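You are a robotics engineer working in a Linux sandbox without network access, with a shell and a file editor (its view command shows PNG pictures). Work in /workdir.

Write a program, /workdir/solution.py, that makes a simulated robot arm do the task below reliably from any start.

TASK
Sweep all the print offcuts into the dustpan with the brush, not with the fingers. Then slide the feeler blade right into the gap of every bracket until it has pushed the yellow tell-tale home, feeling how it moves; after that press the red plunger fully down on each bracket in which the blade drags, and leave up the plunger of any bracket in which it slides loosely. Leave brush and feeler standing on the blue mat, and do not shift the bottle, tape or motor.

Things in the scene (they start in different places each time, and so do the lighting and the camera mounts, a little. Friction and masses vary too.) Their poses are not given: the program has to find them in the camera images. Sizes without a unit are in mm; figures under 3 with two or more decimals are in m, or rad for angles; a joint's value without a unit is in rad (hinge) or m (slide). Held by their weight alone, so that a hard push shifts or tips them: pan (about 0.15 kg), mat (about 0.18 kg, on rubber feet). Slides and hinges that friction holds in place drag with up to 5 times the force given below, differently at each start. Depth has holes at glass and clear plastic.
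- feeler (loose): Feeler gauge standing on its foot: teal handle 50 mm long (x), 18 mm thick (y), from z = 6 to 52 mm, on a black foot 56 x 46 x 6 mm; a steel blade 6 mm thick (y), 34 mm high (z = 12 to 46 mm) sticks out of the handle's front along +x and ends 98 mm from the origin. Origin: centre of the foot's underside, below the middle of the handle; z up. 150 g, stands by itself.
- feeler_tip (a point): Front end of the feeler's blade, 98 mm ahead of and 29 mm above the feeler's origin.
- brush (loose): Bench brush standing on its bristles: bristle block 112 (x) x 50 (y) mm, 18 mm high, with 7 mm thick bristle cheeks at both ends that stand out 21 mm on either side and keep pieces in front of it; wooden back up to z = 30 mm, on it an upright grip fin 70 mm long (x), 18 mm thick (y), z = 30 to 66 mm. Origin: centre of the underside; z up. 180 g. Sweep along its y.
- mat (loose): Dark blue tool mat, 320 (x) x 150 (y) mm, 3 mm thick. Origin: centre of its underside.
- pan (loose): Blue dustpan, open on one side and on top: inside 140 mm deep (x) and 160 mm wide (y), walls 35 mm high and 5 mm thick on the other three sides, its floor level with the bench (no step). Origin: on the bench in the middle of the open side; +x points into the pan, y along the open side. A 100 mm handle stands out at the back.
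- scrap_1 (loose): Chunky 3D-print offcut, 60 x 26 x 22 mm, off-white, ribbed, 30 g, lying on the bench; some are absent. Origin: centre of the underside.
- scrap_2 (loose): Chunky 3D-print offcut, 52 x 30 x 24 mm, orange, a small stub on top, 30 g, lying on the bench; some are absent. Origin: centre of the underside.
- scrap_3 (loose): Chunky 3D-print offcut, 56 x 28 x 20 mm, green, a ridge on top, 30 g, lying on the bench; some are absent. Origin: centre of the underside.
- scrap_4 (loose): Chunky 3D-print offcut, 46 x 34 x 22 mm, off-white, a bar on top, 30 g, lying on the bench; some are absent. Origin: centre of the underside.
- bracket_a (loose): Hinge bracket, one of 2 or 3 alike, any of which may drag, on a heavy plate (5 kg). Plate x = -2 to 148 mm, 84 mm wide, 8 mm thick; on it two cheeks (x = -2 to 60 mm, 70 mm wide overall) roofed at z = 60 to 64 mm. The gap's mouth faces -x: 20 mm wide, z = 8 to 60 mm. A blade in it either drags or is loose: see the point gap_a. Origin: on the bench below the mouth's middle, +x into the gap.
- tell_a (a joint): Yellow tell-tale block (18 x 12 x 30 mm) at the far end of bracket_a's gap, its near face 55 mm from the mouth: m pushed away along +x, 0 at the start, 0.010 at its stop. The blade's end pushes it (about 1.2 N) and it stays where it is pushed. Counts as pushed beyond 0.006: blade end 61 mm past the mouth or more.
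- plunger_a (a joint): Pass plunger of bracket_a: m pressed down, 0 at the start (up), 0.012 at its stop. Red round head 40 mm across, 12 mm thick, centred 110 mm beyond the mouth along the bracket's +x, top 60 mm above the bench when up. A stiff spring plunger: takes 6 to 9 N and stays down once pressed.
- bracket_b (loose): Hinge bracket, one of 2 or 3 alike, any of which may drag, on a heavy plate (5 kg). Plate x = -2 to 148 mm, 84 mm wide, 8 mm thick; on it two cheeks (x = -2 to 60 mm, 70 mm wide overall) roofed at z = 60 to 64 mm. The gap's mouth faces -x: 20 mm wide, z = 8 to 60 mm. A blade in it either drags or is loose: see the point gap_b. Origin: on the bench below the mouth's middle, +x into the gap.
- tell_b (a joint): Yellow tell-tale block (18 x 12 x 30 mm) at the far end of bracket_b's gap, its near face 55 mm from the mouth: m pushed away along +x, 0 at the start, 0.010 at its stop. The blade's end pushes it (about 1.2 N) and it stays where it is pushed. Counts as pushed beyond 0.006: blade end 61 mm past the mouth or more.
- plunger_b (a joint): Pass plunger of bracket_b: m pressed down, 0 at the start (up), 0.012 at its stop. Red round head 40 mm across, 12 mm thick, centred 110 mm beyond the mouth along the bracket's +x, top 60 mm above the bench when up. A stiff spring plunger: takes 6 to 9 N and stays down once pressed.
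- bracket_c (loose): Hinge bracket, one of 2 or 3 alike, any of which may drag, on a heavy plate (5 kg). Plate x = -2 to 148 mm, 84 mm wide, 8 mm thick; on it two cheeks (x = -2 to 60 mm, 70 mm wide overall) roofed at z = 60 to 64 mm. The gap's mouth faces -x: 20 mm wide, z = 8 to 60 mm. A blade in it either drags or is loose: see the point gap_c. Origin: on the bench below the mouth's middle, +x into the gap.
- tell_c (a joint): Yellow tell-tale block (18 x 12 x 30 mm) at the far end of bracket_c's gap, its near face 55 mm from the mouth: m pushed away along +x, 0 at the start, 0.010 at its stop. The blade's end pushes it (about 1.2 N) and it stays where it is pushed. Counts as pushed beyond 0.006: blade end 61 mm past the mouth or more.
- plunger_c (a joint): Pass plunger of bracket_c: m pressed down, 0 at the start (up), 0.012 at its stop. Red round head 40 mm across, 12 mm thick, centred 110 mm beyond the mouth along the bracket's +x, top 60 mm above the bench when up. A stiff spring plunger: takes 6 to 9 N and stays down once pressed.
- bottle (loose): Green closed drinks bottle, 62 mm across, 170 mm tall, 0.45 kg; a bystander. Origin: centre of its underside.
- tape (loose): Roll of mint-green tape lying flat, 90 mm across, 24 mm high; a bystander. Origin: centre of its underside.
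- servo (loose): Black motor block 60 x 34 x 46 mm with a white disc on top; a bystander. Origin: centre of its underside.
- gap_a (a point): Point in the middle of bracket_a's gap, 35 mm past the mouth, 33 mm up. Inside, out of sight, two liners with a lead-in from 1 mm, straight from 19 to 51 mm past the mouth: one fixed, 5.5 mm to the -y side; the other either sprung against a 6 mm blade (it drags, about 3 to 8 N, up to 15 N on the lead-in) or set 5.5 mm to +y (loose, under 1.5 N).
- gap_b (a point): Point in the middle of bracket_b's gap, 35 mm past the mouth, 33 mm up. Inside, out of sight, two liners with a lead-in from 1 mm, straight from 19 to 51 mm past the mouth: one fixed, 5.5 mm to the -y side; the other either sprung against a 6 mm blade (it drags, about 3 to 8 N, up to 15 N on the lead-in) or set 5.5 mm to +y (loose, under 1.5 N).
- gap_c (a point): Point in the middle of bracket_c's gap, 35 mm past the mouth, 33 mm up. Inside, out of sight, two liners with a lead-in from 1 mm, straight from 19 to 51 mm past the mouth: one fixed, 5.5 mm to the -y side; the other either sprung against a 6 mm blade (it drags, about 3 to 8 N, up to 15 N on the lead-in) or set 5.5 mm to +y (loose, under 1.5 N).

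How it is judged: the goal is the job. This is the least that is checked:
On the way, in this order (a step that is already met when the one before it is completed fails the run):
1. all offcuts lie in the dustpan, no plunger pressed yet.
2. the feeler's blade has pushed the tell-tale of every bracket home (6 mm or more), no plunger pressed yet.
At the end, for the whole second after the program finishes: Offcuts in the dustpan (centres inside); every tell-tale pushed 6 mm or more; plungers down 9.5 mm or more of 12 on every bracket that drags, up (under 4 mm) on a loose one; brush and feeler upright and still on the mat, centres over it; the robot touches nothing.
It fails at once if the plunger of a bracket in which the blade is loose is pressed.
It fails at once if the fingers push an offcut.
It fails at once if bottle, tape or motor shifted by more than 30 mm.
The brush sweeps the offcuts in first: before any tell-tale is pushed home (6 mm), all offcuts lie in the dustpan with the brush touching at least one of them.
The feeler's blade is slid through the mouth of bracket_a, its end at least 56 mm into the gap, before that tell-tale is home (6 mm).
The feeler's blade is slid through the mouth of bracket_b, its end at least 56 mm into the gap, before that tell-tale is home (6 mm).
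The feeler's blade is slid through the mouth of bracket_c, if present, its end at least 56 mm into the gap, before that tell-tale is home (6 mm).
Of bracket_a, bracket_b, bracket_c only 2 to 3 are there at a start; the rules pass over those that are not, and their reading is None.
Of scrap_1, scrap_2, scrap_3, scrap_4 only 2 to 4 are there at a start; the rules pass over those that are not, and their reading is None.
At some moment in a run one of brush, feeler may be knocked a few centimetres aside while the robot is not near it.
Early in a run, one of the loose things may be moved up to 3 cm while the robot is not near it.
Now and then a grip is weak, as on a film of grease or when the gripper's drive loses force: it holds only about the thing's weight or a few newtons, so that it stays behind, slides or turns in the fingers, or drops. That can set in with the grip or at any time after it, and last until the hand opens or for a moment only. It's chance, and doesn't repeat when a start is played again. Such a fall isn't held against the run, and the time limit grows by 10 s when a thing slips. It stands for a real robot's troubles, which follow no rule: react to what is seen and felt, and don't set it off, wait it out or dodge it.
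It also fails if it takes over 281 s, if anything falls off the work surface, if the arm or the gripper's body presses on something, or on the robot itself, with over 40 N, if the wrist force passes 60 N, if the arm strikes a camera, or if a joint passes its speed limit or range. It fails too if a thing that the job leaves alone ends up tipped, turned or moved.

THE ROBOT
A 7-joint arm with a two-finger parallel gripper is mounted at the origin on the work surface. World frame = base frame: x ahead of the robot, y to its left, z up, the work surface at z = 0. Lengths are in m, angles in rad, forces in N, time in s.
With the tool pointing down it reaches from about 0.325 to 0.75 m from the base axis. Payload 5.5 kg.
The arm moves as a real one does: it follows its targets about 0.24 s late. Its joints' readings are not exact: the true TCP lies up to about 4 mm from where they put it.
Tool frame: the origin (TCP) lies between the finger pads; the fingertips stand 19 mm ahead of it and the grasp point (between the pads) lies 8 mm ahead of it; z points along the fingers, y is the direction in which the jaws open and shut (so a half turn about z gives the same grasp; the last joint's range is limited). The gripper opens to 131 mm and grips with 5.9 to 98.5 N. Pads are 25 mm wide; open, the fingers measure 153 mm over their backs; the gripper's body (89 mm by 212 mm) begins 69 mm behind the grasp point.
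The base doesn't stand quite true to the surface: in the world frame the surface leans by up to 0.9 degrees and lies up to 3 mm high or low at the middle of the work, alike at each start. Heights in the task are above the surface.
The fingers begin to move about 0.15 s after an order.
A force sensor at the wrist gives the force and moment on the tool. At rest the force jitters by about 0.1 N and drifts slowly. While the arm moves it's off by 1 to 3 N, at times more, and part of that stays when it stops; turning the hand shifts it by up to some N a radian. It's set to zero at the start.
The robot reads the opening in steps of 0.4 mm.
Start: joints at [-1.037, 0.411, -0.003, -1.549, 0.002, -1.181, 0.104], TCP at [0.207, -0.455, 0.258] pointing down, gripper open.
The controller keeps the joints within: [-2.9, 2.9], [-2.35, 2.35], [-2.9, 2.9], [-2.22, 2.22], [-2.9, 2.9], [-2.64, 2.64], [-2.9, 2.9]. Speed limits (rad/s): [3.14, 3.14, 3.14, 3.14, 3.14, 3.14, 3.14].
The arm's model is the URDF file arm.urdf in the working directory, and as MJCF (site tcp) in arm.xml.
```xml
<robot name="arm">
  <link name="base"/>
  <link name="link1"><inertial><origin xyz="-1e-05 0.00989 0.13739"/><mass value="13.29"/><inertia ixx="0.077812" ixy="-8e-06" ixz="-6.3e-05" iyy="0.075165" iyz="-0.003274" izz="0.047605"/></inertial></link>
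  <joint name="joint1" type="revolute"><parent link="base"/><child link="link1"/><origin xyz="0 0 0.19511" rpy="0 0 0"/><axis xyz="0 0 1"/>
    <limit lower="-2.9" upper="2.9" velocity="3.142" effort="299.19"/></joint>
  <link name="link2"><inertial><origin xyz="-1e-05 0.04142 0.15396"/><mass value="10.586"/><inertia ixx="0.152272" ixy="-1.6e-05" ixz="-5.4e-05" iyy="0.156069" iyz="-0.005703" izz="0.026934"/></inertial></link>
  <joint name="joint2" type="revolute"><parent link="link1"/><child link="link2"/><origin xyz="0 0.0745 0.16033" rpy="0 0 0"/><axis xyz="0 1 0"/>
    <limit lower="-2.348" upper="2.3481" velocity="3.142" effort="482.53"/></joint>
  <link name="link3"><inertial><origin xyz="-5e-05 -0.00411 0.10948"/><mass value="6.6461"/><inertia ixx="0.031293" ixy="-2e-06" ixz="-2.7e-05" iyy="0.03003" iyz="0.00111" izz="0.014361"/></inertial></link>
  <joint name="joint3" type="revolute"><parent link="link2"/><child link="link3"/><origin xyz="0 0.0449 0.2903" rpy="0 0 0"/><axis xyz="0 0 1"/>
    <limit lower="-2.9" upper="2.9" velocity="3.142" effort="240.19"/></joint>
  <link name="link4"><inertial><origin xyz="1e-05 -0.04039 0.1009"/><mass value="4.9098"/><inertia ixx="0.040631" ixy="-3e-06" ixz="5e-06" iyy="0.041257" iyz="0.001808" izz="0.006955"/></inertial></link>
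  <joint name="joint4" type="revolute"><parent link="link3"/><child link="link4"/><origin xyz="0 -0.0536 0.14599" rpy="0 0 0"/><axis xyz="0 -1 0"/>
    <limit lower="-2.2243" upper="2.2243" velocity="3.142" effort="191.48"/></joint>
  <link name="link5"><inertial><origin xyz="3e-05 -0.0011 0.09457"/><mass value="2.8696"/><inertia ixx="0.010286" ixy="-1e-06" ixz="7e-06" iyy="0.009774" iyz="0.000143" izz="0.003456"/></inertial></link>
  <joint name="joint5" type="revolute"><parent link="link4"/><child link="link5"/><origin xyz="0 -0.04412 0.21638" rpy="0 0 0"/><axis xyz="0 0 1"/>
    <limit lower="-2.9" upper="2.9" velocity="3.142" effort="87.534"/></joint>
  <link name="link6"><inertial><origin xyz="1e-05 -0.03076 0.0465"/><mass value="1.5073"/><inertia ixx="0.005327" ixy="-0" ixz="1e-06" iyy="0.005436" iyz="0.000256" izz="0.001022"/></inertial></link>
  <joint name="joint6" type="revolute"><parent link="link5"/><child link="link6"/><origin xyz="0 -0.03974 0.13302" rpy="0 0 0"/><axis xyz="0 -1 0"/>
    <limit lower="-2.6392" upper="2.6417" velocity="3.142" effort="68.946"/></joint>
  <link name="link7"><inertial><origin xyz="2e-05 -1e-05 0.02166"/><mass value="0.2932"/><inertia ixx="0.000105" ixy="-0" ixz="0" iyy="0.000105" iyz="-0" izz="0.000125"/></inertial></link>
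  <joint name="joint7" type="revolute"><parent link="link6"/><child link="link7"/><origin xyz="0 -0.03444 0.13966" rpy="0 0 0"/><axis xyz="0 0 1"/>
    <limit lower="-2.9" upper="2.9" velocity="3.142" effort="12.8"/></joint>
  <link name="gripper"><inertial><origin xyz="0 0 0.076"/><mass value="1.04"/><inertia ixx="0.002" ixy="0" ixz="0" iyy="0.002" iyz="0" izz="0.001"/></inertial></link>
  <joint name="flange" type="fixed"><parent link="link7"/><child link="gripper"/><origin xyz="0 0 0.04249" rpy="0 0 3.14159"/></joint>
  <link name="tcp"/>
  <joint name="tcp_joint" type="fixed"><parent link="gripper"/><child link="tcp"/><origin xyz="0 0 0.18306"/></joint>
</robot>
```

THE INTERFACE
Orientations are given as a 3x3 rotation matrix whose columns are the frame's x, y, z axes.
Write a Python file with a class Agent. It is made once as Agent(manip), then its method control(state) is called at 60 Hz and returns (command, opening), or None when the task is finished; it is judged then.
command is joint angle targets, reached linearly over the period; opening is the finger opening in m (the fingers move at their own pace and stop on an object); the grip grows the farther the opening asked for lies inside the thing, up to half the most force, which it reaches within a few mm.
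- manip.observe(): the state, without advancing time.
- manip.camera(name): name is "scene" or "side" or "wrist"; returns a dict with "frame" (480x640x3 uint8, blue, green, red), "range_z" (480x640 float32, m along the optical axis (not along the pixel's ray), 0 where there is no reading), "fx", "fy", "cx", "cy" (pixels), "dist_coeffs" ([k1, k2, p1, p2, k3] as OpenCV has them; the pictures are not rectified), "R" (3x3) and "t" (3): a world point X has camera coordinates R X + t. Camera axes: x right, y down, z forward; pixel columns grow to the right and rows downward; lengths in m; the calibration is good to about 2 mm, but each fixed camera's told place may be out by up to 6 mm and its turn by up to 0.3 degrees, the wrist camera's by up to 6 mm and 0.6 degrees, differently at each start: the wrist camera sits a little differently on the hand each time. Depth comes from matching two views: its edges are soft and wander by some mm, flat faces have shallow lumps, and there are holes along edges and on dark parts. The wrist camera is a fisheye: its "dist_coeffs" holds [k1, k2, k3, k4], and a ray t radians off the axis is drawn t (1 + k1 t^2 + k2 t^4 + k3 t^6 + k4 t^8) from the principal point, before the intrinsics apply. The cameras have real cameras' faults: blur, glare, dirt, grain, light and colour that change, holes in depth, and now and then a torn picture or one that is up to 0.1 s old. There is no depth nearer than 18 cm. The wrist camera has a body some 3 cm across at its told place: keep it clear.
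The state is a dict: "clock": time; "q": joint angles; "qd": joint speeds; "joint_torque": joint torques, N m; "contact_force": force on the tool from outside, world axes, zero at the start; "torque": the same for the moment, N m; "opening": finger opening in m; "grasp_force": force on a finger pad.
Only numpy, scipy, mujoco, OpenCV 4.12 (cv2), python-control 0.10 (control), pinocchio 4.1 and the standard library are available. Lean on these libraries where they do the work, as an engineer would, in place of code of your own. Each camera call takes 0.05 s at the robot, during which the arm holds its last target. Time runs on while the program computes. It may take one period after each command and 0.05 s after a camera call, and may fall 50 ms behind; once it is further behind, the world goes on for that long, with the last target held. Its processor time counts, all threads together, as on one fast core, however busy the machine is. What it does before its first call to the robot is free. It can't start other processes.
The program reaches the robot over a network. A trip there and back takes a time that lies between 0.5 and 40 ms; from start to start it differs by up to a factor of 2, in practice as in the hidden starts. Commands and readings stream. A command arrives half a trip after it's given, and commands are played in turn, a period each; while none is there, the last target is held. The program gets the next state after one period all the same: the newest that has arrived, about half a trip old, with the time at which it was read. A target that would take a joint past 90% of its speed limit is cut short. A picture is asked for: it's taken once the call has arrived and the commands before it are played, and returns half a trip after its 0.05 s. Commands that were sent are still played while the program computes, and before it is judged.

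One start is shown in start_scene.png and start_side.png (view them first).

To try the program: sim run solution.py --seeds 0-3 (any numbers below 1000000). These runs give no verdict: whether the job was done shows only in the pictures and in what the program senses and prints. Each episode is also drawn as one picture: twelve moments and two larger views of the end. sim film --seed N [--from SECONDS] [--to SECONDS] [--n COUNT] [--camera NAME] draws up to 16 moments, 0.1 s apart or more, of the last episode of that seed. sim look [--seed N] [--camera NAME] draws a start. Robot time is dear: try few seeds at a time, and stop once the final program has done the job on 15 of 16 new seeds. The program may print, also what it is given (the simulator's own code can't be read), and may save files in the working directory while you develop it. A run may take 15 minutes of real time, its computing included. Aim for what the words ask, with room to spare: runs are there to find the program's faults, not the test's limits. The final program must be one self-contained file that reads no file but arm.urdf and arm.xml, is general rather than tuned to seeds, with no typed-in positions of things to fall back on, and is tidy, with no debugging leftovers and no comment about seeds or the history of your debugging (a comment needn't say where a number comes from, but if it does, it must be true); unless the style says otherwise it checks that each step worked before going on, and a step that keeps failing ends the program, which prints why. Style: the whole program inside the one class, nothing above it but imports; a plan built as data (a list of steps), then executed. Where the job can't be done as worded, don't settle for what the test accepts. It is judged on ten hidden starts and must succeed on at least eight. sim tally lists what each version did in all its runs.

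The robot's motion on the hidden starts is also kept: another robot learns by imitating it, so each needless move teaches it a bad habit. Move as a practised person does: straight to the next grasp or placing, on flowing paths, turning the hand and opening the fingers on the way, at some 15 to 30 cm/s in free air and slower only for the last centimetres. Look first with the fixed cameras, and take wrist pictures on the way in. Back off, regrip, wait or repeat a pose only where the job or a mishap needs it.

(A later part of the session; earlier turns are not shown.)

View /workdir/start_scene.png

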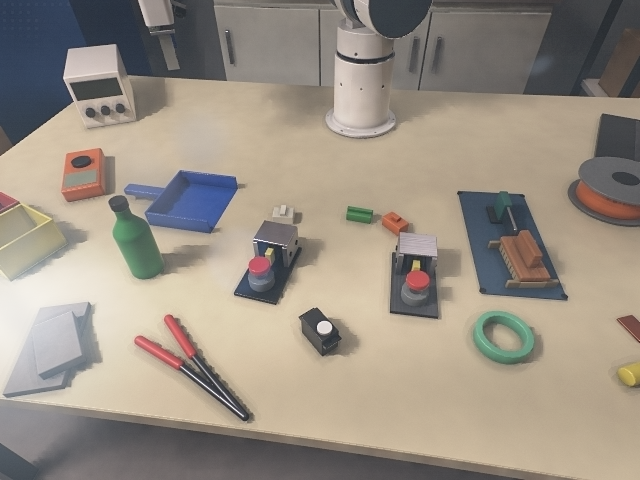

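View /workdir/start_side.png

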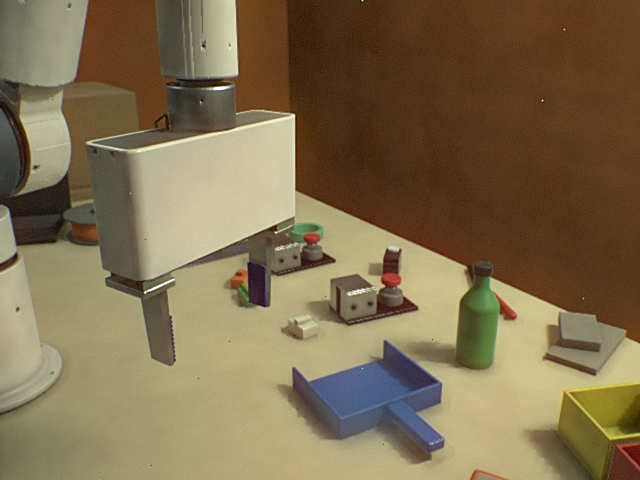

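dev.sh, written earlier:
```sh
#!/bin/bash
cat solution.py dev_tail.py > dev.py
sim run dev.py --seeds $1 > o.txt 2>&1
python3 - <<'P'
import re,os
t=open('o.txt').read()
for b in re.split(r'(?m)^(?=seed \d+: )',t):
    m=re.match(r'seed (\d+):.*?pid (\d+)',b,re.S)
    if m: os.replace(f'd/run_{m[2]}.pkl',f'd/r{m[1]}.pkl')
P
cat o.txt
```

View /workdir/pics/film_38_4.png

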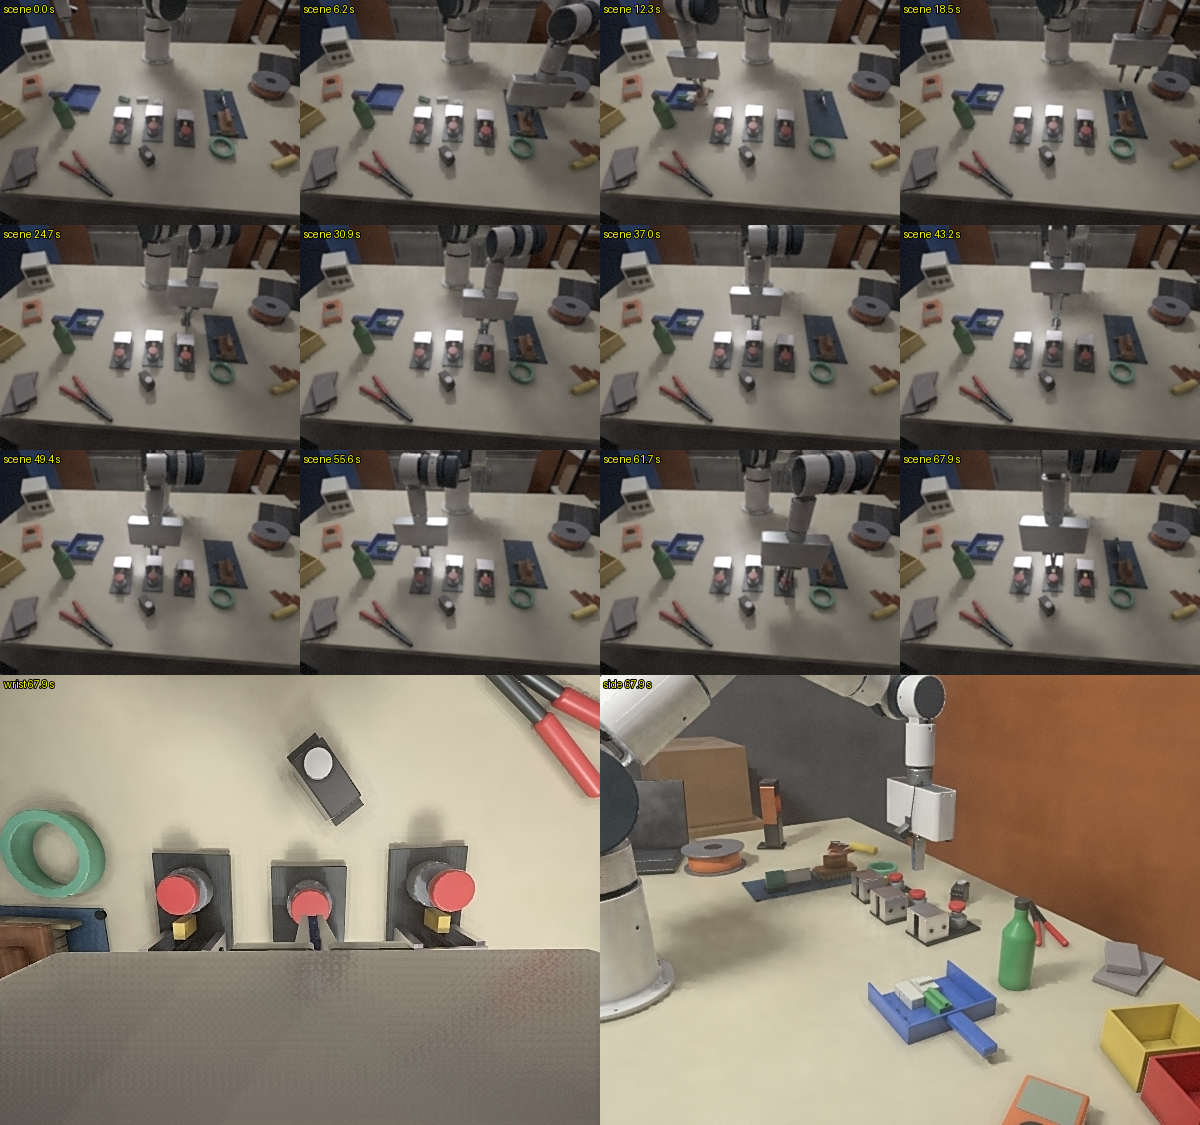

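```bash
cd /workdir && sed -n '735,895p' solution.py; awk 'length>120{print FILENAME":"NR": "length}' solution.py; cat ed.py; cat dev.sh
```

```text
                            for end in (before, after))
            path.extend(corner + (1 - blend) ** 2 * enter + blend ** 2 * leave)
        path = np.array(path + [knots[-1]])
        along = np.r_[0, np.cumsum(np.linalg.norm(np.diff(path, axis=0), axis=1))]
        for s in np.linspace(0, along[-1], int(np.ceil(along[-1] / speed / self.PERIOD)) + 1)[1:]:
            self.target = np.array([np.interp(s, along, column) for column in path.T]) / scale
            yield from self.tick()
            if watch and watch():
                return True
        return False

    def until(self, condition, seconds=1.0):
        for _ in range(round(seconds / self.PERIOD)):
            if condition():
                return
            yield from self.tick()

    def restart(self, pose, trim=(0, 0, 0, 0)):
        """Drops the motion still under way and holds a pose."""
        self.target, self.trim = np.array(pose), np.array(trim, float)
        for smoother in self.smoothers:
            smoother.extend([self.target + [0, 0, self.floor, 0]] * smoother.maxlen)

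    def absorb_trim(self):
        for smoother in self.smoothers:
            smoother.extend([pose + self.trim for pose in smoother])
        self.target, self.trim = self.target + self.trim, np.zeros(4)

    # -------------------------------------------------------------------------------- geometry

    @staticmethod
    def turn(yaw):
        return np.array([[np.cos(yaw), -np.sin(yaw)], [np.sin(yaw), np.cos(yaw)]])

    def to_bench(self, pose, points):
        return np.asarray(points) @ self.turn(pose[-1]).T + pose[:2]

    def to_local(self, pose, points):
        return (np.asarray(points) - pose[:2]) @ self.turn(pose[-1])

    @staticmethod
    def at_height(hand, z):
        return np.array([hand[0], hand[1], z, hand[3]])

    def base_under(self, pose):
        """Height of the ground at a pose: the mat's top or the bench."""
        return self.MAT_TOP * (abs(self.to_local(self.things["mat"], pose[:2])) < (0.165, 0.085)).all()

    def grip_pose(self, tool):
        pose, (x, z) = self.things[tool], self.TOOLS[tool].grip
        return np.r_[self.to_bench(pose, [x, 0]), z + self.base_under(pose), pose[2]]

    def hand_for(self, pose, lift):
        """The hand pose that puts the held tool at a pose with its underside at a height."""
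        return np.r_[self.to_bench(np.asarray(pose), [self.held.x, 0]), self.held.z + lift, pose[2]]

    def tool_pose(self, hand):
        return np.r_[self.to_bench(hand, [-self.held.x, 0]), hand[3]]

    def base_height(self):
        """How low the held tool's underside is, or is about to be."""
        return min(self.hand[2], self.target[2]) - self.held.z

    def blade_depth(self, bracket):
        return self.to_local(bracket, self.to_bench(self.tool_pose(self.hand), [self.BLADE_END, 0]))[0]

    @staticmethod
    def gap_to(top, local):
        """Signed distance of points in a thing's frame from the outline of one of its tops."""
        _, x0, x1, y0, y1, is_round = top
        dx, dy = abs(local[..., 0] - (x0 + x1) / 2), abs(local[..., 1] - (y0 + y1) / 2)
        if is_round:
            return np.hypot(dx, dy) - (x1 - x0) / 2
        return np.maximum(dx - (x1 - x0) / 2, dy - (y1 - y0) / 2)

    def clearance(self, kind, pose, points):
        local = self.to_local(pose, points)
        return min(self.gap_to(top, local).min(initial=1.0) for top in self.TOPS[kind] + self.PARTS[kind])

    def outline(self, tops, step):
        """Rows of (x, y, height, outward x, outward y) along the edges of some tops."""
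        rows = []
        for z, x0, x1, y0, y1, is_round in tops:
            middle, half = np.array([x0 + x1, y0 + y1]) / 2, np.array([x1 - x0, y1 - y0]) / 2
            for angle in np.arange(0, 2 * np.pi - 1e-6, step / half[0] if is_round else np.pi / 2):
                normal, tangent = self.turn(angle).T
                out, span = (half[0], 0) if is_round else (abs(normal) @ half, abs(tangent) @ half - 0.001)
                spots = middle + out * normal + np.linspace(-span, span, int(2 * span / step) + 1)[:, None] * tangent
                rows.append(np.c_[spots, np.tile([z, *normal], (len(spots), 1))])
        return np.vstack(rows)

    def solids(self):
        """(kind, pose) of everything known that stands up from the bench."""
        poses = {kind: pose for kind, pose in self.things.items() if kind != "mat"}
        if self.held:
            poses[self.held.name] = self.tool_pose(self.hand)
        return list(poses.items()) + [("bracket", pose) for pose in self.brackets]

    def obstacles(self, *ignored, clutter=False):
        """Points on the outlines of the known things, and on the bystanders if asked."""
        points = [self.to_bench(pose, self.rims[kind]) for kind, pose in self.solids() if kind not in ignored]
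        return np.vstack(points + [self.clutter[:, :2]] * clutter)

    # ------------------------------------------------------------------------------ perception

    def lens(self, name, shot):
        """Pinhole matrix, rectifying maps and pixel rays of a camera."""
        if name not in self.lenses:
            told = np.array([[shot["fx"], 0, shot["cx"]], [0, shot["fy"], shot["cy"]], [0, 0, 1]])
            K, size, build = told.copy(), (640, 480), cv2.initUndistortRectifyMap
            if name == "wrist":
                K[:2, 2] += (100, 50)
                size, build = (840, 430), cv2.fisheye.initUndistortRectifyMap
            maps = build(told, np.asarray(shot["dist_coeffs"], float), np.eye(3), K, size, cv2.CV_32FC1)
            u, v = np.meshgrid(np.arange(size[0]), np.arange(size[1]))
            rays = np.dstack([u, v, np.ones_like(u)]) @ np.linalg.inv(K).T
            self.lenses[name] = K, maps, rays.astype(np.float32)
        return self.lenses[name]

    def calibrate_wrist(self, shot):
        """Finds where the wrist camera really sits, from the front corners of the two dark pads."""
        K, maps, _ = self.lens("wrist", shot)
        grey = cv2.remap(shot["frame"], *maps, cv2.INTER_LINEAR)[..., 1:].mean(2, dtype=np.float32)
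        grey = cv2.GaussianBlur(grey, (0, 0), 0.8)
        place, axes = self.tcp(self.state["q"])
        pads = np.array([[0.011, side * self.state["opening"] / 2, 0.018] for side in (-1, 1)])
        told = (pads @ axes.T + place) @ shot["R"].T + shot["t"]
        pixels = []
        for i, j, _ in np.round(told @ K.T / told[:, 2:]).astype(int):
            inward = 1 if i < K[0, 2] else -1
            patch = grey[j - 30:j + 36, i - 30:i + 31][:, ::inward]
            dark = patch < (np.percentile(patch, 5) + np.median(patch[:, -8:])) / 2
            rows, columns = np.nonzero(cv2.morphologyEx(dark.astype(np.uint8), cv2.MORPH_OPEN, np.ones((3, 3))))
            if not len(rows):
                raise self.Mishap("the wrist camera does not show the pads")
            corner = np.argmax(columns - rows)
            row, column = rows[corner], columns[corner]
            face = columns[(rows >= row + 2) & (rows < row + 14)].max(initial=column)
            top = rows[(columns < column) & (columns >= column - 3)].min(initial=row) - 0.5
            pixels.append([i + inward * (face - 30), j + top - 30, 1])
        seen = pixels @ np.linalg.inv(K).T
        seen *= self.state["opening"] / np.linalg.norm(seen[0] - seen[1])
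        error = told.mean(0) - seen.mean(0)
        if abs(error).max() > 0.011:
            error = np.zeros(3)
        self.mount = SimpleNamespace(error=error, tcp=shot["R"] @ place + shot["t"] - error, ahead=shot["R"] @ axes[:, 0])

    def look(self, name):
        return self.view(name, self.manip.camera(name))

    def view(self, name, shot):
        """A rectified picture with every pixel's height, levelled on the bench that it shows."""
        K, maps, rays = self.lens(name, shot)
        depth = cv2.remap(cv2.medianBlur(shot["range_z"], 3), *maps, cv2.INTER_NEAREST, borderValue=-1)
        R = self.bench.T @ shot["R"].T
        pivot = eye = -R @ shot["t"] + (R @ self.mount.error if name == "wrist" else self.shifts[name])
        if name == "wrist":
            pivot = eye + R @ self.mount.tcp
        points = (rays[::8, ::8] * depth[::8, ::8, None])[depth[::8, ::8] > 0] @ R.T + eye
        points = points[(abs(points[:, 2]) < 0.035) & (np.hypot(points[:, 0], points[:, 1]) < 0.85)]
        if self.things.get("mat") is not None:
solution.py:331: 128
solution.py:370: 128
solution.py:517: 121
solution.py:563: 132
solution.py:633: 122
solution.py:641: 135
solution.py:880: 122
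solution.py:1005: 123
solution.py:1110: 123
solution.py:1111: 122
t=open('solution.py').read()
def rep(a,b,n=1):
    global t
    assert t.count(a)>=1,a
    t=t.replace(a,b) if n==0 else t.replace(a,b,n)
def block(a,b,new):
    global t
    i=t.index(a);j=t.index(b,i);t=t[:i]+new+t[j:]
def save(): open('solution.py','w').write(t)
#!/bin/bash
cat solution.py dev_tail.py > dev.py
sim run dev.py --seeds $1 > o.txt 2>&1
python3 - <<'P'
import re,os
t=open('o.txt').read()
for b in re.split(r'(?m)^(?=seed \d+: )',t):
    m=re.match(r'seed (\d+):.*?pid (\d+)',b,re.S)
    if m: os.replace(f'd/run_{m[2]}.pkl',f'd/r{m[1]}.pkl')
P
cat o.txt
```

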